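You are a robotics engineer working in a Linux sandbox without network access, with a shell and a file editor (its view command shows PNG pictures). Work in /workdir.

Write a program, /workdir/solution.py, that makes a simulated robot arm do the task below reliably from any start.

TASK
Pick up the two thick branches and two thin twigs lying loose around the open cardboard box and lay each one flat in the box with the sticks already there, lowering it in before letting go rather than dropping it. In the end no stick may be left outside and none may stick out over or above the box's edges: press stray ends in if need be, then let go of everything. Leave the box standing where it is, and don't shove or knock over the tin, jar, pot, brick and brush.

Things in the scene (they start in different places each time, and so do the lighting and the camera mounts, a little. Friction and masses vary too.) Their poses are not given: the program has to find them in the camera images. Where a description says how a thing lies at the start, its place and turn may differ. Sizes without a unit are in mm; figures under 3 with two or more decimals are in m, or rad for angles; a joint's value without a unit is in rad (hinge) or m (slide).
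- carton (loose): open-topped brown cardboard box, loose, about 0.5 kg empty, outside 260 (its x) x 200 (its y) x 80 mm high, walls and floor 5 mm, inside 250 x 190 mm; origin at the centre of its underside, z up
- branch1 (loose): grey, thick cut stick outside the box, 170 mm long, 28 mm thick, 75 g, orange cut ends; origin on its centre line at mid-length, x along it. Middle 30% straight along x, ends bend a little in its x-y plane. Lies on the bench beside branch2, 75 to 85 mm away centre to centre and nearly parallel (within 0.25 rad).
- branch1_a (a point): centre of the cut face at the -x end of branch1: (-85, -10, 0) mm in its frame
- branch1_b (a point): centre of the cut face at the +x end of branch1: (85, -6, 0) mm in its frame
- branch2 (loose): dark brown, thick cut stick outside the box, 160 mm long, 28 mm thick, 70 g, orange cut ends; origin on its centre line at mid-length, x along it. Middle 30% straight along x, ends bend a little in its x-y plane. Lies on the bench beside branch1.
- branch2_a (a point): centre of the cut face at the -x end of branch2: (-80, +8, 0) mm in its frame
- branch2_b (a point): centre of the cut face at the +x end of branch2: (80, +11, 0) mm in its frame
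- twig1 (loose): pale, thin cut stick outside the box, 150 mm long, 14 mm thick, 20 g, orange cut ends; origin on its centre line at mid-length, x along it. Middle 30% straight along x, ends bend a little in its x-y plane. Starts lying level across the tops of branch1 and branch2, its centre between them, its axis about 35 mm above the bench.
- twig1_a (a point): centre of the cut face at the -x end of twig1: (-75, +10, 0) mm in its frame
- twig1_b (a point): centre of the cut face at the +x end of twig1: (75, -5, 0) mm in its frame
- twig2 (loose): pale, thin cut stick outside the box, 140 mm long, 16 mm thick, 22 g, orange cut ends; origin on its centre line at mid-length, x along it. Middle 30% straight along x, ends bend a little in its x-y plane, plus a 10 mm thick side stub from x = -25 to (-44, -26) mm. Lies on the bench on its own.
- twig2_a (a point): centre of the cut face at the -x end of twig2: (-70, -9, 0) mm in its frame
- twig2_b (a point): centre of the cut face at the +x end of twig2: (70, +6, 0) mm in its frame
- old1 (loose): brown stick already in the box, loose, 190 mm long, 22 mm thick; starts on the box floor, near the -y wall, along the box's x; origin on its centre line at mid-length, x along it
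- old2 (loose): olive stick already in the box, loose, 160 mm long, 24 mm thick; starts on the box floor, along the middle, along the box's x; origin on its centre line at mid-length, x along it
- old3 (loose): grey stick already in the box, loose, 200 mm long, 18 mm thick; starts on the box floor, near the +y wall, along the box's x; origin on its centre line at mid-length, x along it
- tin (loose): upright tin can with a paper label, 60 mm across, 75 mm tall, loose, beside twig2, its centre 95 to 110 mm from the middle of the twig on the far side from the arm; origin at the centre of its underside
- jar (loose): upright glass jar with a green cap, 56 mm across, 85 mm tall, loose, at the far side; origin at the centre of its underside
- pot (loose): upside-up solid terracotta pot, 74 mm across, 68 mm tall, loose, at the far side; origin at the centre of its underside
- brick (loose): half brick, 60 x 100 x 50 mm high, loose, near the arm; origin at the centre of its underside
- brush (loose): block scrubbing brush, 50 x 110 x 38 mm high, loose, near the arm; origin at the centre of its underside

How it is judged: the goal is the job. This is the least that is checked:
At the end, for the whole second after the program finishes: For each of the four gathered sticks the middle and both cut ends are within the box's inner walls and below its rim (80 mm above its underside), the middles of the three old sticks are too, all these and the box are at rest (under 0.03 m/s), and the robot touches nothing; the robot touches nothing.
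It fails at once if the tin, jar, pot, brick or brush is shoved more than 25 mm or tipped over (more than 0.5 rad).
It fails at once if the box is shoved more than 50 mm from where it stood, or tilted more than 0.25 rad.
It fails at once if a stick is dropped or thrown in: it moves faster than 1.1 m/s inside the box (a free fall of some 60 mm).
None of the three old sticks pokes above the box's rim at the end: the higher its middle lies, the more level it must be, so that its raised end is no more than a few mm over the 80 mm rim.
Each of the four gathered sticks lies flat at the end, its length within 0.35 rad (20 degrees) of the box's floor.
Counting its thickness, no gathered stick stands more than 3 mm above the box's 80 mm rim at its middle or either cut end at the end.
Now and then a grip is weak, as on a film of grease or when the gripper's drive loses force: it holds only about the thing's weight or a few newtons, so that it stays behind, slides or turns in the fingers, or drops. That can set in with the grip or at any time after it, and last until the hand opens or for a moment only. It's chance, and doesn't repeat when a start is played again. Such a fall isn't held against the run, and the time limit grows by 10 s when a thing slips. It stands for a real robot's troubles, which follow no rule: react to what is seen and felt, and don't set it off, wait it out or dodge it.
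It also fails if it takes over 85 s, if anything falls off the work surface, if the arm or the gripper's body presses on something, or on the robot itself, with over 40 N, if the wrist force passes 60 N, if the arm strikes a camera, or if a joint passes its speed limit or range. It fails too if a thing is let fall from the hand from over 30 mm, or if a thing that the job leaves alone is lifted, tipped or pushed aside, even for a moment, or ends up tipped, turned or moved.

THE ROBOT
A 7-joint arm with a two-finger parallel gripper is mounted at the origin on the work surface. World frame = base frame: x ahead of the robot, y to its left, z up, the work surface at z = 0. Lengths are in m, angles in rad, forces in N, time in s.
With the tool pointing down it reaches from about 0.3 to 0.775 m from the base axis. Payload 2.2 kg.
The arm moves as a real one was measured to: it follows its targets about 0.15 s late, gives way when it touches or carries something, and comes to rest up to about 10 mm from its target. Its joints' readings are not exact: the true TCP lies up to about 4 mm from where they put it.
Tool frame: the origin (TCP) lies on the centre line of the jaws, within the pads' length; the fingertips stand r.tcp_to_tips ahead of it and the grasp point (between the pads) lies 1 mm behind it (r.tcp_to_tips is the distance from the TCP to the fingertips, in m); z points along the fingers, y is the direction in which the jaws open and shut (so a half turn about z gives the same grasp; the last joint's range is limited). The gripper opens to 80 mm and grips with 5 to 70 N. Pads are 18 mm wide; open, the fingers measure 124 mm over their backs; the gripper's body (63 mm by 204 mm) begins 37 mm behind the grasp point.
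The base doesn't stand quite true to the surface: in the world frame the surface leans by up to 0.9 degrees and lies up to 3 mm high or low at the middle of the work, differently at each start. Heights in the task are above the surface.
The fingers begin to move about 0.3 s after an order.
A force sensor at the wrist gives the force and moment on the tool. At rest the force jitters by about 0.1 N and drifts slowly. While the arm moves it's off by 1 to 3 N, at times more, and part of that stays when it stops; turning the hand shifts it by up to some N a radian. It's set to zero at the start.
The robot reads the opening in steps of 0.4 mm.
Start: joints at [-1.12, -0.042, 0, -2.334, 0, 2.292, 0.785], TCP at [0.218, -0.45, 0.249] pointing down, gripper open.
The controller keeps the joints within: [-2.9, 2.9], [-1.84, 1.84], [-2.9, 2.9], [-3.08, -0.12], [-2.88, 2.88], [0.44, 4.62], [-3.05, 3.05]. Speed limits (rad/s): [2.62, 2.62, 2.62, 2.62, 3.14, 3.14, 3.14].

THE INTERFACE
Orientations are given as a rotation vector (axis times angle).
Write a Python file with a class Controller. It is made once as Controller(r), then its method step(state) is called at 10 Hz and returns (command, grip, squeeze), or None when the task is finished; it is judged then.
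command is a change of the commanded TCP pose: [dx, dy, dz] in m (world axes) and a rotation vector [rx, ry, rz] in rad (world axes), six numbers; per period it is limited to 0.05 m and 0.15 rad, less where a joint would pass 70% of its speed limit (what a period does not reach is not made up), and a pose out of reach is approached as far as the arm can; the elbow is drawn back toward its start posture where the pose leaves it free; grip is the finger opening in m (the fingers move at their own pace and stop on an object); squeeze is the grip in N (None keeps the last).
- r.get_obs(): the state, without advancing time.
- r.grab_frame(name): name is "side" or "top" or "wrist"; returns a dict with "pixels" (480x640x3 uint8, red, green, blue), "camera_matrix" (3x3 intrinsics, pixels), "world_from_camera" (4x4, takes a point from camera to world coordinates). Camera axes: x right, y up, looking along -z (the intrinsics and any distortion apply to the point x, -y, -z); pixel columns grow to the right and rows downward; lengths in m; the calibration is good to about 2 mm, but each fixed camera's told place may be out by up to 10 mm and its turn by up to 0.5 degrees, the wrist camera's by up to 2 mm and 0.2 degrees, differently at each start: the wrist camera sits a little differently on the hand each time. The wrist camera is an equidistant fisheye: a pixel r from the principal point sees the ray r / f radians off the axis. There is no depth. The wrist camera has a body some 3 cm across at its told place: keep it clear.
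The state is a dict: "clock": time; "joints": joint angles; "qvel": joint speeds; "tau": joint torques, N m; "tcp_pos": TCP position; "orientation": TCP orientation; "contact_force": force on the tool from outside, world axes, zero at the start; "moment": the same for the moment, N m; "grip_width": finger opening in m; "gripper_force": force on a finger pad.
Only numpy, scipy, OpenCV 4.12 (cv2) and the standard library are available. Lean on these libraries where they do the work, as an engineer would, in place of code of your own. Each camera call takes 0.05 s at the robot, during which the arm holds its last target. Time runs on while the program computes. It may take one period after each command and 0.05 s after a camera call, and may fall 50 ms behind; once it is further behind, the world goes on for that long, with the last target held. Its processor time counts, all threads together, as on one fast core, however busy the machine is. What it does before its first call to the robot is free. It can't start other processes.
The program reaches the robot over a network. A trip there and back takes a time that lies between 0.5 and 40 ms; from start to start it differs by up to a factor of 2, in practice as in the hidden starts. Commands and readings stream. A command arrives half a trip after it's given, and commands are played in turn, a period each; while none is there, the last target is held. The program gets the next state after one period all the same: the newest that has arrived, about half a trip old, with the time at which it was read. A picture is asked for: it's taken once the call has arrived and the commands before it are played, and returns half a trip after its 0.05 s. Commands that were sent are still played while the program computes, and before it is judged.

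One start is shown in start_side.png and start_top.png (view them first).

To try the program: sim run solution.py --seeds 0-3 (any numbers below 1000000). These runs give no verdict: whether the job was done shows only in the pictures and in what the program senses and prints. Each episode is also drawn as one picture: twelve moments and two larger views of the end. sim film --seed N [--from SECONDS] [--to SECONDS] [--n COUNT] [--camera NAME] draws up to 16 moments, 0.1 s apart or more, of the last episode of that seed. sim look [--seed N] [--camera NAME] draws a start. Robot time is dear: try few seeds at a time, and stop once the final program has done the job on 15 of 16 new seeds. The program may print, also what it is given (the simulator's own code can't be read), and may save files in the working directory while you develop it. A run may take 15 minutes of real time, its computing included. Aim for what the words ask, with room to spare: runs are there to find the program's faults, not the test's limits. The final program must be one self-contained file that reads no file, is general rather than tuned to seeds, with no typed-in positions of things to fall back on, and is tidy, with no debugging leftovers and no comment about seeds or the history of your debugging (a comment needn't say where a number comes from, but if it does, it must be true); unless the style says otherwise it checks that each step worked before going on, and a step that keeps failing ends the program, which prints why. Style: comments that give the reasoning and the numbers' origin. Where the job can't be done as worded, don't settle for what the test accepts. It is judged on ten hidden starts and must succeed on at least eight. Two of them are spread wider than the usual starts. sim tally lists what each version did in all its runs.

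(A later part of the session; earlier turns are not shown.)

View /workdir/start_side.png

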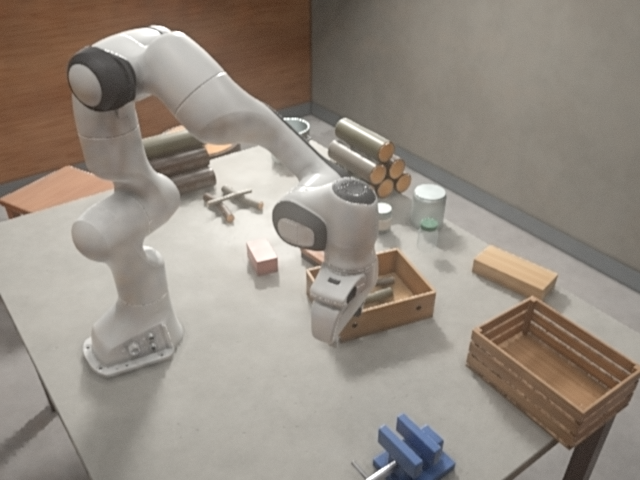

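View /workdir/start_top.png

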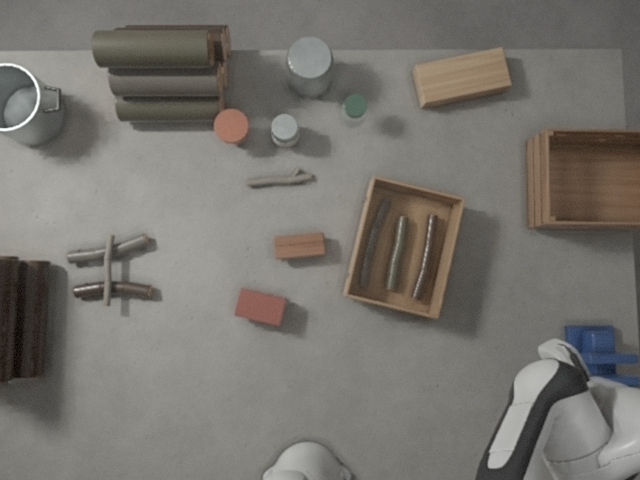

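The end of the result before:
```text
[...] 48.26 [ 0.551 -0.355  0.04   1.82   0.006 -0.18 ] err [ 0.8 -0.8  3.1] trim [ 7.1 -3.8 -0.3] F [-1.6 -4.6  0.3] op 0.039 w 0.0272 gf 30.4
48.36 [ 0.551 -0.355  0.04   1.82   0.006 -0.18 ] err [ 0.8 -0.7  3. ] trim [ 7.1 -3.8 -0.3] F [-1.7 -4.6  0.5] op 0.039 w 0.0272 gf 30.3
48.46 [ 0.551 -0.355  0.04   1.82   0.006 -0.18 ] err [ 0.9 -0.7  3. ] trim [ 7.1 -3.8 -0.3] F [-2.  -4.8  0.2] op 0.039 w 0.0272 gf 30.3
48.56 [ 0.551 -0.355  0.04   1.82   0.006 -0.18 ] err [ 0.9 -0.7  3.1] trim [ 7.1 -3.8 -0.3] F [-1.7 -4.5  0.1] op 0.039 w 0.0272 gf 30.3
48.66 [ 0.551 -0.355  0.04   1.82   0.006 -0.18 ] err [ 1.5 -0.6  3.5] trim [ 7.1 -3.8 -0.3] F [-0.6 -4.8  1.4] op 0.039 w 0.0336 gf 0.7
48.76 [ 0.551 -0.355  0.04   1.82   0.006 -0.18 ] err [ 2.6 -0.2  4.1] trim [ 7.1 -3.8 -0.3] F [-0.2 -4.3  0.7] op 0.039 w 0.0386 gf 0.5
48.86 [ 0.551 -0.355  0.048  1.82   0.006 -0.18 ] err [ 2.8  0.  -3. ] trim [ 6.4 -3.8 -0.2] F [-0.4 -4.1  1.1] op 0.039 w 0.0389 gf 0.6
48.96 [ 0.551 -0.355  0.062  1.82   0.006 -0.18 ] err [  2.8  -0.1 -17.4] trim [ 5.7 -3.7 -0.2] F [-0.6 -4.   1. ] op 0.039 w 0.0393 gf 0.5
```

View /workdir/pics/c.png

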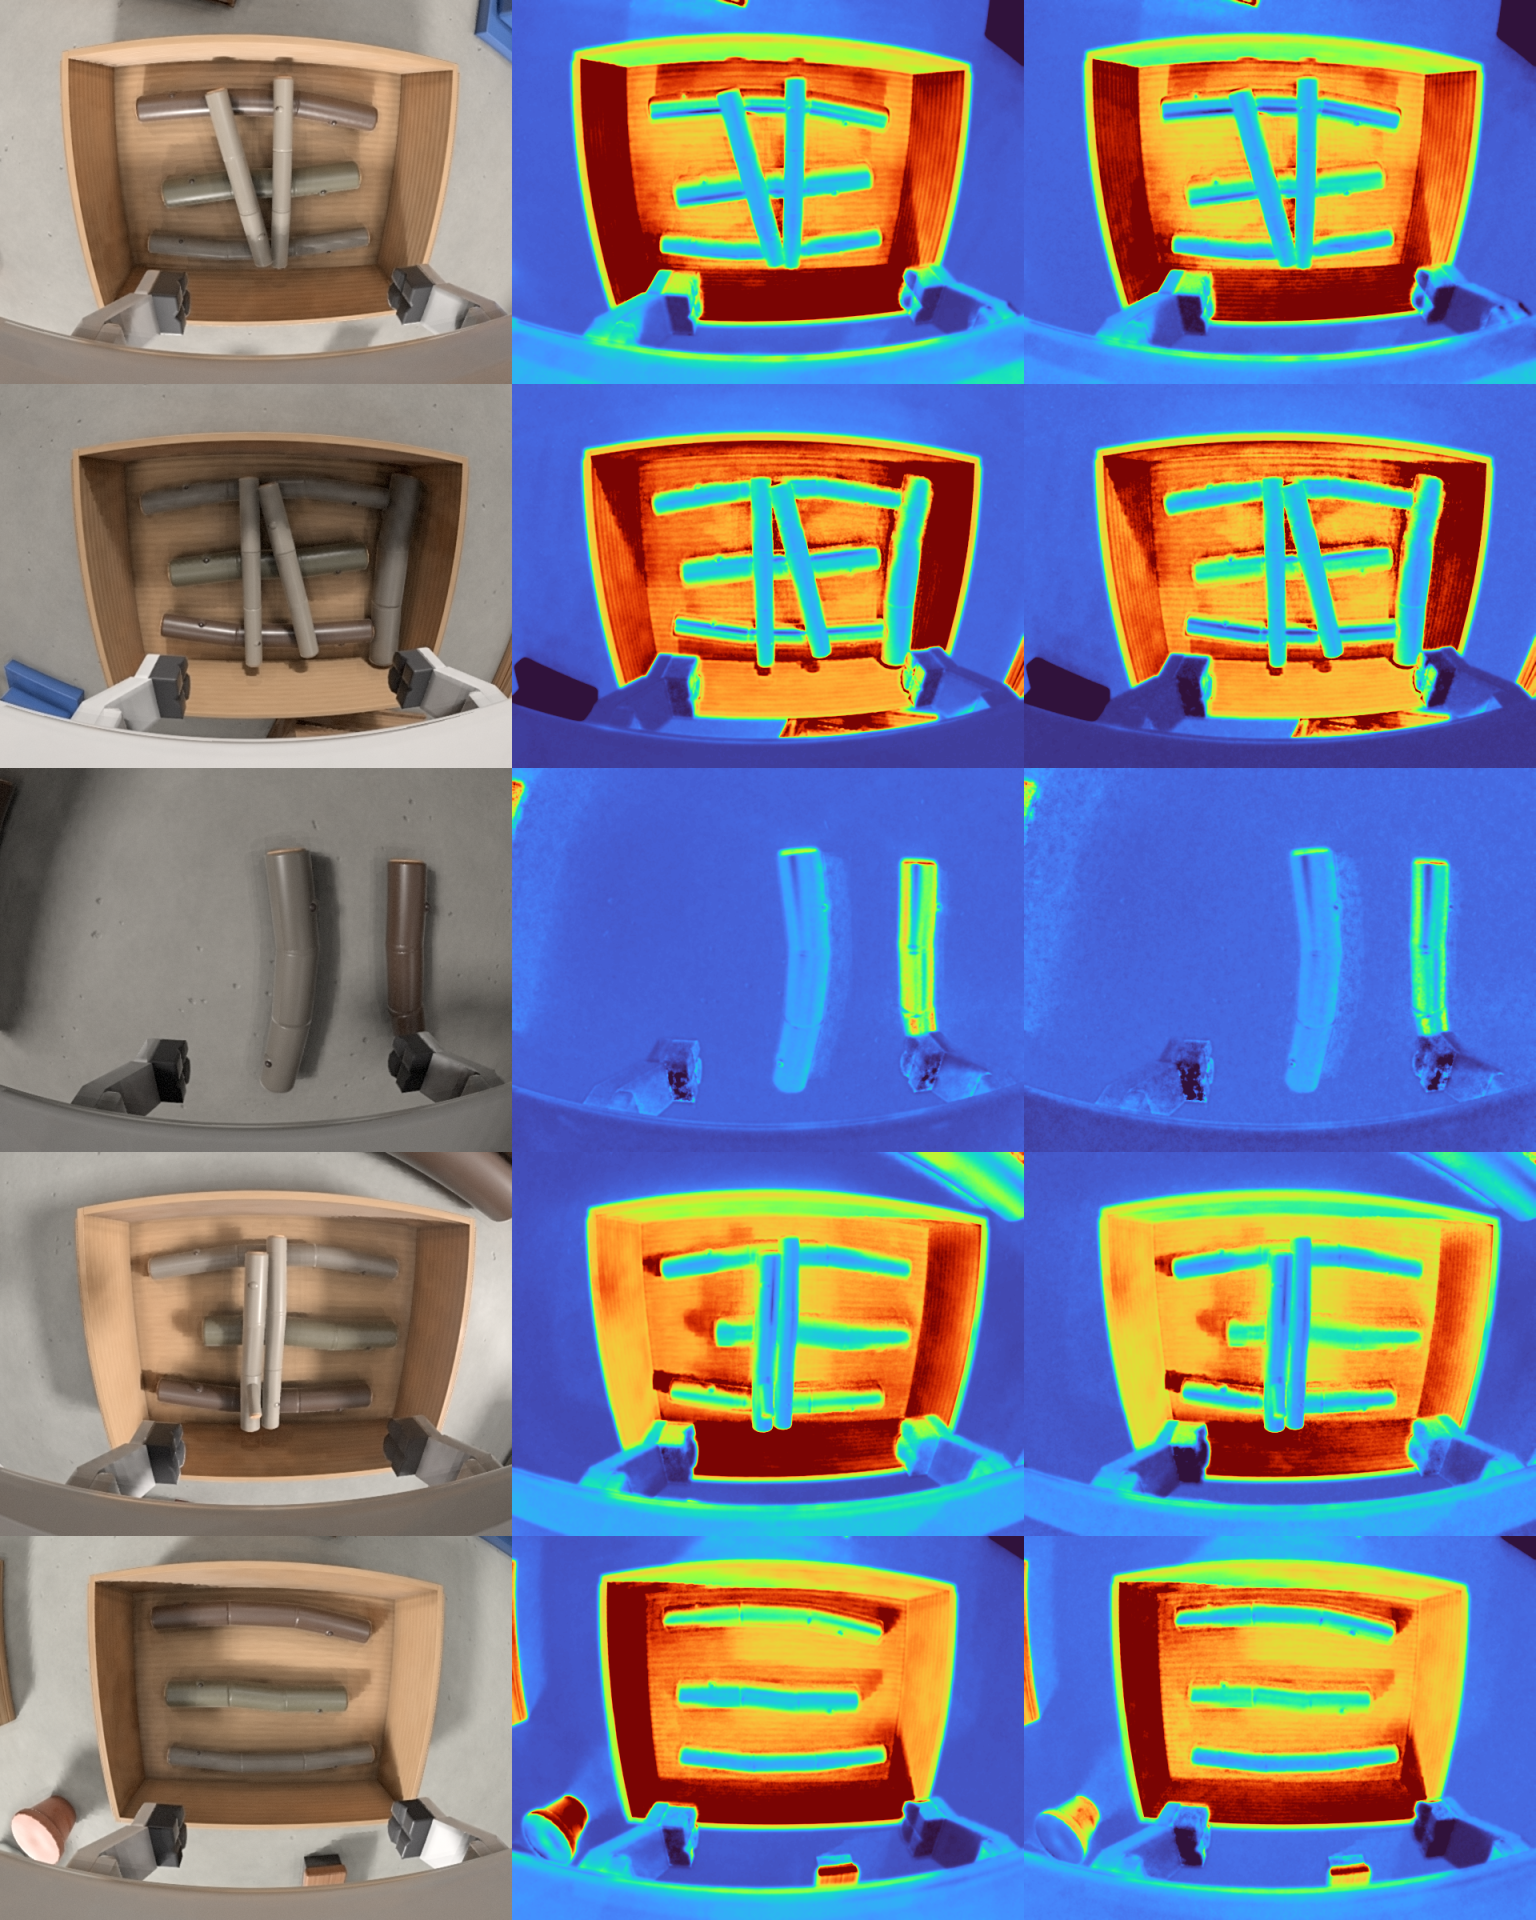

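```bash
cd /workdir; python3 - <<'E'
s=open('solution.py').read()
def rep(a,b):
    global s
    assert a in s,a
    s=s.replace(a,b)
def between(a,b,new):
    global s
    i=s.index(a); j=s.index(b,i) if b else len(s)
    s=s[:i]+new+s[j:]

between("def wrist_yaw","# ---------------------------------------------------------------- pictures",'''def wrist_yaw(yaw, xy):
    """The equivalent of `yaw` that the last joint reaches with the hand over xy, else NaN.

    Pointing down, that joint reads 0.785 - (yaw - bearing); 0.35 rad of its range is kept free.
    """
    middle = heading(xy) + 0.785
    yaw = middle + wrap(yaw - middle)
    return np.where(abs(yaw - middle) < 2.7, yaw, np.nan)


''')
between('    """One calibrated picture.',"    def hand_mask",'''    """One calibrated picture. `hand` (position, axes, opening) marks it as the wrist camera's.

    Sticks and bench are much alike in brightness, but the sticks are a little redder, so they
    are found by `tint`: red less blue, balanced so that the bench reads zero both in light and
    in shadow. Cardboard is redder still, and told from bark by its yellow.
    """

    def __init__(self, frame, hand=None):
        self.hand = hand
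        self.K = np.array(frame["camera_matrix"])
        world_from_camera = np.array(frame["world_from_camera"])
        self.eye = world_from_camera[:3, 3]
        self.R = world_from_camera[:3, :3] * [1, -1, -1]
        red, green, blue = cv2.split(
            cv2.GaussianBlur(frame["pixels"].astype(np.float32), (0, 0), 0.8) + 4)
        redness = np.log(red / blue)
        # The bench is the commonest greyish surface.
        counts, edges = np.histogram(redness[:400:4, ::4], 60, (-0.1, 0.2))
        bench = float(edges[np.convolve(counts, np.hanning(9), "same").argmax()] + 0.0025)
        self.warm = redness - bench
        self.green = np.log(green / np.sqrt(red * blue))
        self.bright = np.log(green / np.median(green[::4, ::4]))
        self.tint = (red - np.float32(np.exp(bench)) * blue) / np.median(green[::4, ::4])
        if hand:
            # This ratio measures up to 0.12 on bark and from 0.17 on cardboard and cut ends.
            self.cardboard = np.clip((np.log((green + 36) / (blue + 36)) - 0.12) / 0.07, 0, 1)
            bark = np.tanh(self.tint / 0.11) * (1 - self.cardboard)
            self.hidden = self.hand_mask(*hand)
            self.layers = np.dstack([bark, self.bright])
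            self.layers[self.hidden] = np.nan

''')
rep("        if self.fisheye:\n            r = np.hypot","        if self.hand:           # equidistant fisheye\n            r = np.hypot")
rep("bright = view.layers[..., 1] - np.median(view.layers[..., 1])","bright = view.bright")
rep("def find_bars(image, grid, thick, allowed, count, either_sign):","def find_bars(image, grid, thick, allowed, count):")
rep("that differ from both their flanks","that stand above both their flanks")
rep('''        if either_sign:
            ridge = np.maximum(ridge, np.minimum(-left, -right))
''','')
rep("np.maximum(ridge, 0) / 0.04","np.maximum(ridge, 0) / 0.4")
rep("image = np.clip(view.plan(view.tint, BENCH, 0.015), -0.01, 0.12)","image = np.clip(view.plan(view.tint, BENCH, 0.015) / 0.1, -0.1, 1.2)")
rep("self.bare, 6, False)","self.bare, 6)")
rep("return [(xy, yaw) for _, xy, yaw in sorted(bars","return [xy for _, xy, _ in sorted(bars")
rep("cKDTree([xy for xy, _ in self.sites])","cKDTree(self.sites)")
rep('''    """Outline points of a stick as seen from `eye`, and the outward direction at each."""''',
'''    """Points on the outline of a stick's bark as seen from `eye`, and the outward direction at
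    each. The last 2 * (count // 4) lie on the two ends in turn."""''')
between("    # A cut face turned to the eye","# ---------------------------------------------------------------- the scene from",'''    for angle in np.linspace(-0.6, 0.6, count // 4):    # the bark ends 1 mm short of the cut
        arc = (np.cos(angle) * towards + np.sin(angle) * across)[..., -2:, :]
        points.append((centre - 0.001 * tangent)[..., -2:, :] + kind.radius * arc)
        outward.append(tangent[..., -2:, :])
    return np.concatenate(points, -2), np.concatenate(outward, -2)


def outline_match(view, kind, pos, R):
    """For a stack of poses: how far there is bark just inside the outline and none outside."""
    points, outward = silhouette(kind, pos, R, view.eye, 12)
    inner, outer = (view.read(view.layers, points + gap * outward) for gap in (-0.004, 0.003))
    votes = (0.3 * np.tanh(inner[..., 0] / 0.4) + 0.55 * np.tanh((inner - outer)[..., 0] / 0.4)
             + 0.15 * np.tanh(abs(inner - outer)[..., 1] / 0.2))
    return np.nan_to_num(votes, nan=0.35).mean(-1)


def search_stick(views, stick, spread, pivot, frame, rounds=4, count=80):
    """Cross-entropy search around a pose, for when it is too far off for the edge fit."""
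    random = np.random.default_rng(0)
    mean, root = np.zeros(6), np.diag(spread)
    for _ in range(rounds):
        changes = mean + random.standard_normal((count, 6)) @ root.T
        changes[0] = mean
        poses = stick.nudged(changes, pivot, frame)
        scores = np.mean([outline_match(view, stick.kind, *poses) for view in views], 0)
        scores -= 0.005 * np.sum((changes / spread) ** 2, -1)
        elite = changes[np.argsort(-scores)[:count // 10]]
        mean = elite.mean(0)
        root = np.linalg.cholesky(np.cov(elite.T) + np.diag((0.15 * spread) ** 2))
    return Stick(stick.kind, *stick.nudged(elite[0], pivot, frame), scores.max())


def find_edges(view, image, points, outward, reach, strength):
    """The best edge within `reach` pixels across each outline point.

    Returns its pixel, the outward normal there, and its strength (NaN where out of sight).
    """
    uv = view.project(points)
    along = view.project(points + 1e-3 * unit(np.cross(outward, points - view.eye))) - uv
    normal = unit(along[:, ::-1] * [1, -1])
    normal *= np.sign(np.sum(normal * (view.project(points + 1e-3 * outward) - uv), -1))[:, None]
    steps = np.arange(-reach.max() - 1.5, reach.max() + 1.6, 0.5)
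    profile = sample(image, uv[:, None] + steps[:, None] * normal[:, None], np.nan)
    edge, steps = strength(profile[:, :-6] - profile[:, 6:]), steps[3:-3]   # falls over 3 pixels
    seen = np.isfinite(edge[:, abs(steps) <= 2]).all(1)
    nearness = np.exp(-0.5 * (steps / reach[:, None]) ** 2) * (abs(steps) <= reach[:, None])
    peak = (np.nan_to_num(edge) * nearness).argmax(1)
    return (uv + steps[peak, None] * normal, normal,
            np.where(seen, np.nan_to_num(edge[np.arange(len(peak)), peak]), np.nan))


def fit_edges(views, images, outline, sigma, reaches, strength):
    """Least-squares fit of outline(change, eye) -> (points, outward) to the pictures' edges.

    `sigma` is the prior on the change, and `reaches` has each round's search range per point.
    Returns the change, and per view and point how well it lies on an edge (0 to 1, or NaN).
    """
    change = np.zeros(len(sigma))
    for reach in reaches:
        target, normal, edge = map(np.array, zip(*(
            find_edges(view, image, *outline(change, view.eye), reach, strength)
            for view, image in zip(views, images))))

        def misses(c):
            uv = np.array([view.project(outline(c, view.eye)[0]) for view in views])
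            return np.sum((uv - target) * normal, -1)

        # The fit is linearised in each round; arcsinh tames the pull of other things' edges.
        start, miss = change, misses(change)
        slope = np.stack([(misses(start + d) - miss) / 0.01 for d in np.diag(0.01 * sigma)], -1)
        scale, found = np.maximum(1, reach / 5), edge > 1
        step = least_squares(
            lambda u: np.r_[np.arcsinh((miss + slope @ u) / scale)[found], start / sigma + u],
            0 * start, method="lm", max_nfev=100).x
        change = start + step * sigma
    return change, np.clip(edge - 0.5, 0, 1) * np.exp(-(misses(change) / 2) ** 2)


def fit_stick(views, stick, sigma, pivot, frame, reach=9, in_view=0.8):
    """Edge fit of a stick. Its score counts as missed what is hidden beyond 1 - `in_view`."""
    def outline(change, eye):
        return silhouette(stick.kind, *stick.nudged(change, pivot, frame), eye, 24)

    def strength(fall):         # brightness counts less than colour, as shadows have edges too
        return np.hypot(np.maximum(fall[..., 0], 0) / 0.12, 1.8 * np.tanh(fall[..., 1] / 0.2))

    # The ends are looked for further off, as sliding along the stick hardly shows at its sides.
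    is_end = np.arange(len(outline(np.zeros(6), views[0].eye)[0]))[::-1] < 12
    reaches = [np.where(is_end, *r) for r in ((3 * reach, reach), (2 * reach, 6), (6, 4), (3, 3))]
    change, hits = fit_edges(views, [view.layers for view in views], outline, sigma, reaches, strength)
    score = sum(weight * np.nansum(part) / max(np.isfinite(part).sum(), in_view * part.size)
                for weight, part in ((0.75, hits[:, ~is_end]), (0.25, hits[:, is_end])))
    fit = Stick(stick.kind, *stick.nudged(change, pivot, frame))
    cardboard = np.mean([view.read(view.cardboard, fit.spine()[2:19], 0) > 0.6 for view in views])
    return replace(fit, score=score - cardboard)


def rim_points(box, inset=0.0, count=20):
    t = np.linspace(-0.92, 0.92, count)
    xy = np.vstack([combinations([-1, 1], t), combinations(t, [-1, 1])])
    rim = np.c_[xy * (BOX_HALF - inset), np.full(len(xy), BOX_RIM)]
    R = rot_z(box.yaw)
    return carry_points(rim, box.pos, R), np.c_[np.trunc(xy), np.zeros(len(xy))] @ R.T


def fit_box(view, box):
    """The box from the outer edge of its rim, and the share of that edge which was found."""
    def moved(change):
        return Box(box.pos + change[:3], box.yaw + change[3])

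    # Closing the picture fills in the sticks, which leaves the rim as the only edge.
    image = cv2.morphologyEx(np.clip(view.tint / 0.25, 0, 1), cv2.MORPH_CLOSE, np.ones((55, 55)))
    image[view.hidden] = np.nan
    change, hits = fit_edges([view], [image], lambda c, _: rim_points(moved(c)),
                             np.array([0.02, 0.02, 0.01, 0.1]),
                             [np.full(80, r) for r in (45, 20, 8, 4)], lambda fall: fall / 0.15)
    return moved(change), np.nansum(hits) / max(np.isfinite(hits).sum(), 0.6 * hits.size)


# Priors on a stick's pose: shifts along, across and up, then roll, pitch and yaw.
LYING = np.array([0.015, 0.015, 0.005, 0.05, 0.015, 0.15])
FALLEN = np.array([0.020, 0.012, 0.015, 0.5, 0.2, 0.12])
GRIPPED = np.array([0.008, 0.002, 0.003, 0.15, 0.08, 0.15])
TURNED = np.array([0.020, 0.002, 0.004, 0.5, 0.25, 0.12])
GOOD_FIT = 0.55


def refit_stick(views, stick, prior):
    """Measure again a stick whose pose is known to some millimetres."""
    frame = rot_z(heading(stick.direction()))
    fit = fit_stick(views, stick, prior, stick.pos, frame)
    if fit.score < 0.8:
        rough = search_stick(views, stick, 0.5 * prior, stick.pos, frame)
        fit = max(fit, fit_stick(views, rough, prior, rough.pos, frame), key=lambda s: s.score)
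    return fit


def fit_held(view, held):
    """Measure the stick in the fingers (tool frame), allowing for its having slid or turned."""
    pos, R, _ = view.hand
    stick = held.out_of_frame(pos, R)
    fit = fit_stick([view], stick, GRIPPED, pos, R, 14, 0.3)
    if fit.score < 0.6:
        for pitch in (-0.7, -0.35, 0, 0.35, 0.7):
            turned = Stick(held.kind, *stick.nudged(np.array([0, 0, 0, 0, pitch, 0]), pos, R))
            turned = search_stick([view], turned, TURNED, pos, R)
            other = fit_stick([view], turned, GRIPPED, pos, R, 14, 0.3)
            if other.score > fit.score + 0.1:
                fit = other
    return fit.into_frame(pos, R)


def find_sticks(views, centre, kinds, known, fallen, expected=None):
    """Look for the given kinds around the point `centre`, passing over the `known` sticks.

    Untouched sticks lie as the task describes, over a bench at centre's height. Fallen ones may
    lie rolled and sloping, which takes two views to measure. `expected` narrows the search to
    the surroundings of a pose.
    """
    view, level = views[0], centre[2] + 0.025
    grid = make_grid(centre[:2], (0.24, 0.24))
    image = np.nan_to_num(view.plan(view.layers, grid, level)[..., 0])
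    allowed = np.linalg.norm(grid - centre[:2], axis=-1) < (0.07 if expected else 0.18)
    bars = {thick: find_bars(image, grid, thick, allowed, 8 if fallen else 5)
            for thick in {kind.thick for kind in kinds}}
    prior = FALLEN if fallen else LYING
    options = []
    for kind in kinds:
        z = level if fallen else centre[2] + (PILE_TWIG_HEIGHT if kind is TWIG1 else kind.radius)
        rough = []
        for (_, xy, yaw), turn, roll in itertools.product(
                bars[kind.thick], (0, np.pi), np.arange(4 if fallen else 1) * np.pi / 2):
            ray = np.r_[xy, level] - view.eye
            pos = view.eye + ray * (z - view.eye[2]) / ray[2]
            R = Rotation.from_euler("ZX", [yaw + turn, roll]).as_matrix()
            stick = Stick(kind, pos - R[:, 1] * np.mean(kind.bend) / 3, R)
            if any(stick.same_as(other) for other in known) or (
                    expected and stick.direction() @ expected.direction() < 0.75):
                continue
            rough.append(search_stick(views, stick, prior * [1, 0.3, 1, 1, 1, 0.6], pos, rot_z(yaw)))
        fits = [fit_stick(views, s, prior, s.pos, rot_z(heading(s.direction())))
                for s in sorted(rough, key=lambda s: -s.score)[:5 if fallen else 3]]
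        for fit in fits if not fallen else []:
            # The branches differ most in colour: log(red / blue) over the bench's measures
            # 0.15 to 0.25 on branch2 and under 0.11 on the other sticks.
            brown = np.median(view.read(view.warm, fit.spine()[2:19], 0)) > 0.13
            fit.score -= 0.15 * (brown != (kind is BRANCH2)) + 10 * max(0, abs(fit.pos[2] - z) - 0.012)
        options.append([None] + [fit for fit in fits if fit.score > GOOD_FIT
                                 and not any(fit.same_as(other) for other in known)])
    # One stick in the picture may suit two kinds: take the best set that uses none twice.
    sets = ([s for s in choice if s] for choice in itertools.product(*options))
    return max((c for c in sets if not any(a.same_as(b) for a, b in itertools.combinations(c, 2))),
               key=lambda c: sum(s.score - GOOD_FIT for s in c))


''')
rep("np.mean(self.plan_gap(other.spine()) < 0.016) > 0.5","np.mean(self.plan_gap(other.spine()) < 0.65 * (self.kind.radius + other.kind.radius)) > 0.5")
rep(", point, hand_yaw)",", point)"); rep(", target, hand_yaw)",", target)")

between("    def tick(self","    def set_jaws",'''    def tick(self, pose, steer=False):
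        """Command one pose; with `steer`, integrate the error in all but height into the trim."""
        if steer:
            limit = np.array([0.02, 0.02, 0.02, 0.06, 0.06, 0.06])
            self.trim = np.clip(self.trim + 0.25 * self.error(pose) * [1, 1, 0, 1, 1, 1], -limit, limit)
        # Stay within the 0.05 m and 0.15 rad per period, as what is cut off isn't made up.
        step = pose + self.trim - self.sent
        step /= max(1, np.linalg.norm(step[:3]) / 0.049, np.linalg.norm(step[3:]) / 0.145)
        turn = Rotation.from_matrix(tool_axes(self.sent + step) @ tool_axes(self.sent).T)
        self.pose, self.sent = pose, self.sent + step
        yield np.r_[step[:3], turn.as_rotvec()], self.opening, self.squeeze
        if self.holding and self.state["grip_width"] < self.holding.radius:
            raise Slipped("it slipped from the fingers")

    def at_height(self, z):
        return np.r_[self.pose[:2], z, self.pose[3:]]

    def wait(self, seconds):
        for _ in range(round(seconds / PERIOD)):
            yield from self.tick(self.pose)

    def settle(self):
        """Wait until the arm is slow enough for a sharp picture with a true pose."""
        yield from self.wait(0.2)
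        for _ in range(8):
            if np.abs(self.state["qvel"]).max() < 0.08:
                return
            yield from self.tick(self.pose)

    def move(self, goal, trim=0):
        """Go round the base to a pose, at even speed between ramps of 0.3 s."""
        def polar(pose):
            return np.r_[np.hypot(*pose[:2]), heading(pose[:2]), pose[2:]]

        start, span = polar(self.pose), polar(goal) - polar(self.pose)
        way = np.linalg.norm(span[:3] * [1, max(start[0], start[0] + span[0]), 1])
        # The last joint turns by yaw less bearing; 1.8 rad/s is under 70 % of its limit.
        seconds = max(way / 0.45, abs(span[0]) / 0.25, abs(span[2]) / 0.22,
                      np.linalg.norm(span[3:]) / 1.35, abs(span[3] - span[1]) / 1.8, PERIOD)
        shares = np.cumsum(np.convolve(np.ones(int(np.ceil(seconds / PERIOD))), np.ones(3)))
        for share in shares / shares[-1]:
            r, bearing, *rest = start + share * span
            self.trim = trim + 0.6 * (self.trim - trim)
            yield from self.tick(np.r_[r * np.cos(bearing), r * np.sin(bearing), rest])

    def rise(self, z):
        """Go straight up, gently at first. Joint friction reverses, so the trim does too."""
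        reverse, speed = -self.trim, 0.0
        for i in itertools.count():
            if self.pose[2] >= z:
                return
            if i < 3:
                self.trim = self.trim + 2 * reverse / 3
            speed = min(speed + 0.04, 0.2, 0.05 + 6 * (z - self.pose[2]))
            yield from self.tick(self.at_height(min(z, self.pose[2] + speed * PERIOD)), i >= 3)

    def lower(self, above, z, slow_from):
        """Go to the pose `above`, then straight down to z, creeping below `slow_from`.

        Returns whether it met something; if so the hand is left just touching it.
        """
        # Going down, joint friction holds the hand some 7 mm inward and 3 mm high (measured).
        yield from self.move(above, np.r_[0.007 * unit(above[:2]), -0.003, 0, 0, 0])
        yield from self.wait(0.2)
        rest, speed, arrived, patience = self.force(), 0.0, 0, 15
        while arrived < 3:
            height, push = self.state["tcp_pos"][2], self.force() - rest
            if (push[2] > (TOUCH if height < slow_from + 0.004 else BUMP)
                    or np.linalg.norm(push) > 1.5 * BUMP):
                yield from self.tick(self.at_height(height + 0.002))
                return True
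            rest += 0.1 * np.clip(push, -2, 2)      # follow the sensor's drift in motion
            speed = min(speed + 0.04, 0.13, max(0.028, 4 * (self.pose[2] - slow_from)))
            if patience and np.linalg.norm(self.error(self.pose)[:2]) > 0.004:
                speed, patience = 0.2 * speed, patience - 1     # let the trim catch up
            arrived += self.pose[2] <= z
            yield from self.tick(self.at_height(max(z, self.pose[2] - speed * PERIOD)), not arrived)
        return False

''')
rep("self.wait(0.4, False)","self.wait(0.4)"); rep("self.wait(PERIOD, False)","self.wait(PERIOD)")
rep('''        self.history = [(state["clock"], self.pose)]
        self.opening = OPEN
        self.holding = None     # the width below which the held stick has gone''','''        self.opening, self.squeeze = OPEN, SQUEEZE
        self.holding = None     # the kind of stick in the fingers''')
rep("LAG = 0.235                     # from giving a target to reading the arm there (measured)\n","")
rep("TOUCH = 4.0                     # just over the force sensor's error in motion (1 to 3 N)","TOUCH = 3.0                     # the force sensor's error in motion is 1 to 3 N")
rep("TRIES = 5 ","LIGHT_SQUEEZE = 5.0             # the gripper's least: holds a stick but lets it pivot\nTRIES = 5 ")
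rep('''# ---------------------------------------------------------------- geometry''','''class Slipped(Retry):
    """The jaws have shut on nothing."""


# ---------------------------------------------------------------- geometry''')

between("class Controller:",None,'''class Controller:
    def __init__(self, r):
        self.r = r
        self.arm = self.scene = self.box = self.mount = None
        self.box_measured = False
        self.levels = []        # points on the bench, as the arm's readings put them
        self.sticks = {}        # kind -> last measured pose, for those whose place is known
        self.sites = []         # places the top camera suggests, not yet looked at
        self.lost_at = {}       # kind -> where track of the stick was lost
        self.job = self.run()

    def step(self, state):
        if self.arm is None:
            self.arm = Arm(state)
        self.arm.state = state
        try:
            return next(self.job, None)
        except GiveUp as reason:
            self.say(f"giving up: {reason}")
            return None

    def say(self, text):
        print(f"{self.arm.state['clock']:5.1f} s  {text}")

    def run(self):
        # While the arm is still, note where the hand is as seen from its camera.
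        camera = np.array(self.r.grab_frame("wrist")["world_from_camera"])
        pos, R = self.arm.measured()
        self.mount = np.linalg.inv(camera) @ np.block([[R, pos[:, None]], [0, 0, 0, 1]])
        self.scene = Scene(View(self.r.grab_frame("top")))
        self.box, self.sites = self.scene.box, self.scene.sites
        tries = dict.fromkeys(KINDS, 0)
        while left := [kind for kind in KINDS if not self.is_done(kind)]:
            if self.lost_at:
                yield from self.recover(*self.lost_at.popitem())
                continue
            kind = self.next_kind(left)
            if kind is None:
                yield from self.explore([k for k in left if k not in self.sticks])
                continue
            tries[kind] += 1
            if tries[kind] > TRIES:
                raise GiveUp(f"{kind.name} isn't in the box after {TRIES} tries")
            try:
                yield from self.place((yield from self.pick(kind)))
            except Retry as reason:
                self.say(f"{kind.name}: {reason}")
                self.sticks.pop(kind, None)
                self.lost_at[kind] = self.arm.measured()[0][:2]
                self.arm.holding, self.arm.squeeze = None, SQUEEZE
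        self.say("all four sticks lie flat in the box")

    def is_done(self, kind):
        return kind in self.sticks and self.box.holds(self.sticks[kind])

    def others(self, kind):
        return [stick for k, stick in self.sticks.items() if k is not kind]

    def next_kind(self, left):
        """Twigs first: the hand goes deepest for them, and its body would meet laid branches."""
        free = [k for k in left if k in self.sticks and not any(
            self.sticks[k].lies_under(s) for s in self.others(k) if s.kind in left)]
        if all(k in self.sticks for k in left):
            return (free or left)[0]
        return next((k for k in free if not k.thick), None)

    def bench_z(self, xy):
        if not self.levels:
            return 0.0
        levels = np.array(self.levels)
        return np.average(levels[:, 2], 0, 1 / (np.sum((levels[:, :2] - xy) ** 2, -1) + 0.05 ** 2))

    # ------------------------------------------------------------ looking

    def look(self):
        frame = self.r.grab_frame("wrist")
        hand = np.array(frame["world_from_camera"]) @ self.mount
        return View(frame, (hand[:3, 3], hand[:3, :3], self.arm.state["grip_width"]))

    def hover(self, xy, z, yaw, either_way=True):
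        """Bring the upright hand over a point, with the heading `yaw` or the opposite one."""
        reach = np.linalg.norm(xy)
        xy = xy * np.clip(reach, REACH[0] + 0.02, REACH[1] - 0.02) / reach
        yaws = wrist_yaw(yaw + np.array([0, np.pi]), xy)
        if either_way or np.isnan(yaws[0]):
            yaws = yaws[np.argsort(abs(yaws - self.arm.pose[3]))]
        yield from self.arm.rise(CLOSE_HEIGHT)
        yield from self.arm.move(np.r_[xy, z, yaws[0], 0, 0])
        yield from self.arm.settle()

    def stereo(self, xy, z, yaw):
        """Two views 70 mm apart across the heading `yaw`, which give depth to about 2 mm."""
        step = 0.035 * rot_z(yaw)[:2, 1]
        step *= np.copysign(1, step @ (self.arm.pose[:2] - xy))
        views = []
        for eye in (xy + step, xy - step):
            yield from self.hover(eye, z, yaw)
            views.append(self.look())
        return views

    def measure_box(self, view):
        box, score = fit_box(view, self.box)
        if score > 0.45:
            self.box, self.box_measured = box, True
        return score > 0.45

    def explore(self, kinds):
        """Look at one more of the top camera's sites for sticks not yet seen."""
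        known = list(self.sticks.values())
        if not self.sites:
            raise GiveUp("can't find " + ", ".join(kind.name for kind in kinds))
        xy = self.sites.pop(0)
        yield from self.hover(xy, LOOK_HEIGHT, self.arm.pose[3])
        for stick in find_sticks([self.look()], np.r_[xy, self.bench_z(xy)], kinds, known, False):
            self.sticks[stick.kind] = stick
            self.scene.register(stick)
            self.sites = [p for p in self.sites if stick.plan_gap(p + self.scene.offset(p)) > 0.035]
            if not stick.kind.thick:    # the twigs' ends are the sharpest, so their depth is best
                height = PILE_TWIG_HEIGHT if stick.kind is TWIG1 else stick.kind.radius
                self.levels.append(stick.pos - [0, 0, height])

    def recover(self, kind, xy):
        """Find a stick again: where it was lost, else in the box, else by the top camera."""
        yield from self.arm.rise(SEARCH_HEIGHT - 0.03)
        self.arm.opening = OPEN
        for place in itertools.chain([xy], [self.box.pos[:2]]):
            if (yield from self.search(kind, place)):
                return
        # Swing the arm to the far side, out of the top camera's way.
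        bearing = -np.copysign(1.0, xy[1])
        yield from self.hover(0.4 * rot_z(bearing)[:2, 0], SEARCH_HEIGHT, self.arm.pose[3])
        sites = [p + self.scene.offset(p) for p in self.scene.stick_sites(View(self.r.grab_frame("top")))]
        sites = [p for p in sites if all(s.plan_gap(p) > 0.035 for s in self.others(kind))]
        for place in sorted(sites[:4], key=lambda p: np.linalg.norm(p - xy))[:2]:
            if (yield from self.search(kind, place)):
                return
        raise GiveUp(f"can't find {kind.name} again")

    def search(self, kind, xy):
        views = yield from self.stereo(xy, SEARCH_HEIGHT, self.arm.pose[3])
        self.update_sticks(views)
        for stick in find_sticks(views, np.r_[xy, self.bench_z(xy)], [kind], self.others(kind), True):
            self.sticks[kind] = stick
        return kind in self.sticks

    def update_sticks(self, views):
        """Follow the known sticks in view, which a falling or laid one may have nudged."""
        for stick in list(self.sticks.values()):
            if np.linalg.norm(stick.pos[:2] - views[0].hand[0][:2]) < 0.16:
                fit = refit_stick(views, stick, 0.6 * FALLEN)
                if fit.score > GOOD_FIT and not any(fit.same_as(s) for s in self.others(stick.kind)):
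                    self.sticks[stick.kind] = fit

    # ------------------------------------------------------------ picking and placing

    def choose_grasp(self, stick):
        box = self.box
        if not self.box_measured:
            box = Box(box.pos + np.r_[self.scene.offset(box.pos[:2]), 0], box.yaw)
        grasp = plan_grasp(stick, self.scene, box, self.others(stick.kind), self.arm.pose[3],
                           self.bench_z(stick.pos[:2]))
        if grasp is None:
            raise GiveUp(f"no room for the hand around {stick.kind.name}")
        return grasp

    def pick(self, kind):
        """Grasp and lift a stick; returns its pose in the tool frame."""
        arm, stick = self.arm, self.sticks[kind]
        grasp = self.choose_grasp(stick)
        clear = max(CLOSE_HEIGHT, stick.spine()[:, 2].max() + 0.085)
        arm.opening = OPEN
        yield from self.hover(grasp.pose[:2], clear, grasp.pose[3], False)
        stick = refit_stick([self.look()], stick, LYING)
        if stick.score < GOOD_FIT:
            raise Retry("it isn't where it was seen")
        grasp = self.choose_grasp(stick)
        arm.opening, z = grasp.opening, grasp.pose[2]
        met = yield from arm.lower(np.r_[grasp.pose[:2], clear - 0.01, grasp.pose[3:]], z, z + 0.008)
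        if met and arm.measured()[0][2] > z + 0.008:
            raise Retry("the hand met something on the way down")
        yield from arm.set_jaws(0.0)
        del self.sticks[kind]
        arm.holding = kind
        yield from arm.rise(LOOK_HEIGHT - 0.02)
        return grasp.held

    def place(self, held):
        """Carry the held stick over the box, lower it until it rests, let go and check it."""
        arm, kind = self.arm, held.kind
        for attempt in range(3):
            yield from arm.rise(LOOK_HEIGHT - 0.02)
            yield from self.hover(self.box.pos[:2], self.box.pos[2] + LOOK_HEIGHT + 0.015 * attempt,
                                  self.box.yaw + np.pi / 2)
            view = self.look()
            if not self.measure_box(view):
                continue
            held = fit_held(view, held)
            pose = plan_place(held, self.box, self.others(kind), arm.pose[3])
            if pose is None:
                raise GiveUp(f"no room in the box for {kind.name}")
            above = np.r_[pose[:2], self.box.pos[2] + CLOSE_HEIGHT, pose[3:]]
            met = yield from arm.lower(above, pose[2] - 0.007, pose[2] + 0.005)
            if not met or arm.measured()[0][2] < pose[2] + 0.015:
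                break
            self.say(f"{kind.name} met something on the way into the box")
        else:
            raise GiveUp(f"can't lower {kind.name} into the box")
        laid = held.out_of_frame(*arm.measured())
        arm.holding = None
        yield from arm.set_jaws(arm.state["grip_width"] + 0.012)
        yield from arm.rise(self.box.pos[2] + 0.11)
        arm.opening = OPEN
        views = yield from self.stereo(self.box.pos[:2], self.box.pos[2] + LOOK_HEIGHT,
                                       self.box.yaw + np.pi / 2)
        self.update_sticks(views)
        found = find_sticks(views, laid.pos - [0, 0, 0.025], [kind], self.others(kind), True, laid)
        self.sticks[kind] = found[0] if found else laid
''')
rep("CLOSE_HEIGHT = 0.120","SEARCH_HEIGHT = 0.200           # clears a stick that leans on the box\nCLOSE_HEIGHT = 0.120")
open('solution.py','w').write(s)
E
sed -i 's/^def _ser(o):/def _ser(o):\n    if isinstance(o, dict): return o/' dev/rec.py
cat > dev/show.py <<'E'
from lib import *
R=load(sys.argv[1]); t0,t1=(float(x) for x in sys.argv[2:4]) if len(sys.argv)>2 else (0,999)
views={}
for name,a,o,t in R['calls']:
    if not (t0<=t<=t1) or name.startswith('plan'): continue
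    ref=a[0][0] if isinstance(a[0],list) else a[0]
    v=views.setdefault(ref[1],de(R,ref)); o=de(R,o)
    cv2.putText(v.im,'%.1f'%t,(5,470),0,0.8,(0,255,255),2)
    if name=='fit_box': drawbox(v,o[0])
    elif name=='fit_held': draw(v,o.out_of_frame(*v.hand[:2]))
    else:
        for s in (o if isinstance(o,list) else [o]): draw(v,s)
ims=[v.im for v in views.values()]
mosaic(ims,3 if len(ims)<=12 else 4,f=1 if len(ims)<=12 else .75)
E
sed -i 's/find_sticks(v,st\[.tcp_pos.\]\[:2\],/find_sticks([v],np.r_[st["tcp_pos"][:2],0],/; s/,v.ground)/)/; s/,.g %.2f.%v.ground//' dev/t4.py; python3 dev/t4.py
```

```text
data/p1_508.pkl 0 twig2 [0.495 0.093 0.02 ] 0.00 0.94 warm 0.08 t 0.47
data/p1_508.pkl 1 twig2 [0.495 0.093 0.017] 0.02 0.92 warm 0.09 t 0.43
data/p1_508.pkl 2 twig1 [0.431 0.357 0.041] 0.00 0.97 warm 0.08 t 0.44
data/p1_508.pkl 2 branch1 [0.401 0.328 0.018] 0.00 0.86 warm 0.06 t 0.44
data/p1_508.pkl 2 branch2 [0.468 0.372 0.018] 0.02 0.82 warm 0.22 t 0.44
data/p1_508.pkl 3 twig1 [0.431 0.358 0.035] 0.00 0.89 warm 0.08 t 0.43
data/p1_508.pkl 3 twig2 [ 0.431  0.369 -0.   ] 0.00 0.55 warm 0.08 t 0.43
data/p1_508.pkl 3 branch1 [0.401 0.328 0.016] 0.02 0.91 warm 0.06 t 0.43
data/p1_508.pkl 3 branch2 [0.466 0.373 0.013] 0.03 0.84 warm 0.23 t 0.43
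data/p1_508.pkl 4 Box(pos=array([ 0.515, -0.349,  0.01 ]), yaw=np.float64(0.15580945802664609)) 0.7693558260153814
data/p1_508.pkl 5 Box(pos=array([ 0.518, -0.369,  0.008]), yaw=np.float64(0.10686310082220216)) 0.12643258955230174
data/p1_536.pkl 0 twig1 [ 0.571 -0.228  0.05 ] 0.00 0.60 warm nan t 0.45
data/p1_536.pkl 0 twig2 [ 0.669 -0.103  0.018] 0.01 0.97 warm 0.10 t 0.45
data/p1_536.pkl 0 branch2 [ 0.538 -0.238 -0.001] 0.01 0.56 warm nan t 0.45
data/p1_536.pkl 1 twig2 [ 0.669 -0.102  0.013] 0.00 0.95 warm 0.09 t 0.42
data/p1_536.pkl 2 twig1 [0.453 0.343 0.039] 0.01 0.97 warm 0.10 t 0.45
data/p1_536.pkl 2 twig2 [0.463 0.334 0.007] 0.01 0.69 warm 0.10 t 0.45
data/p1_536.pkl 2 branch1 [0.416 0.345 0.013] 0.03 0.85 warm 0.08 t 0.45
data/p1_536.pkl 2 branch2 [0.496 0.349 0.015] 0.02 0.83 warm 0.23 t 0.45
data/p1_536.pkl 3 twig1 [0.453 0.342 0.034] 0.00 0.87 warm 0.10 t 0.45
data/p1_536.pkl 3 twig2 [0.464 0.331 0.007] 0.00 0.71 warm 0.10 t 0.46
data/p1_536.pkl 3 branch1 [0.415 0.345 0.011] 0.03 0.86 warm 0.09 t 0.46
data/p1_536.pkl 3 branch2 [0.496 0.349 0.013] 0.03 0.81 warm 0.21 t 0.46
data/p1_536.pkl 4 Box(pos=array([ 0.547, -0.294,  0.004]), yaw=np.float64(-0.28304538343334557)) 0.6844926395889244
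data/p1_536.pkl 5 Box(pos=array([ 0.55 , -0.294,  0.005]), yaw=np.float64(-0.28224446722547497)) 0.24469699948551807
data/p1_540.pkl 0 twig2 [0.568 0.06  0.017] 0.01 0.94 warm 0.08 t 0.42
data/p1_540.pkl 1 twig2 [0.568 0.059 0.014] 0.02 0.93 warm 0.08 t 0.47
data/p1_540.pkl 2 twig1 [ 0.527 -0.258  0.043] 0.02 0.88 warm 0.09 t 0.46
data/p1_540.pkl 2 twig2 [ 0.515 -0.253  0.002] 0.01 0.66 warm 0.09 t 0.46
data/p1_540.pkl 2 branch1 [ 0.535 -0.296  0.02 ] 0.02 0.87 warm 0.06 t 0.46
data/p1_540.pkl 2 branch2 [ 0.544 -0.216  0.019] 0.04 0.80 warm 0.16 t 0.46
data/p1_540.pkl 3 twig1 [ 0.522 -0.258  0.032] 0.01 0.77 warm 0.09 t 0.46
data/p1_540.pkl 3 twig2 [ 0.514 -0.253  0.007] 0.00 0.65 warm 0.09 t 0.46
data/p1_540.pkl 3 branch1 [ 0.534 -0.297  0.019] 0.02 0.89 warm 0.06 t 0.46
data/p1_540.pkl 3 branch2 [ 0.544 -0.216  0.018] 0.04 0.78 warm 0.16 t 0.46
data/p1_540.pkl 4 Box(pos=array([0.549, 0.353, 0.003]), yaw=np.float64(0.21589993405468047)) 0.918031256484352
data/p1_540.pkl 5 Box(pos=array([ 0.541,  0.354, -0.009]), yaw=np.float64(0.21728911266348291)) 0.5249356404116788
```

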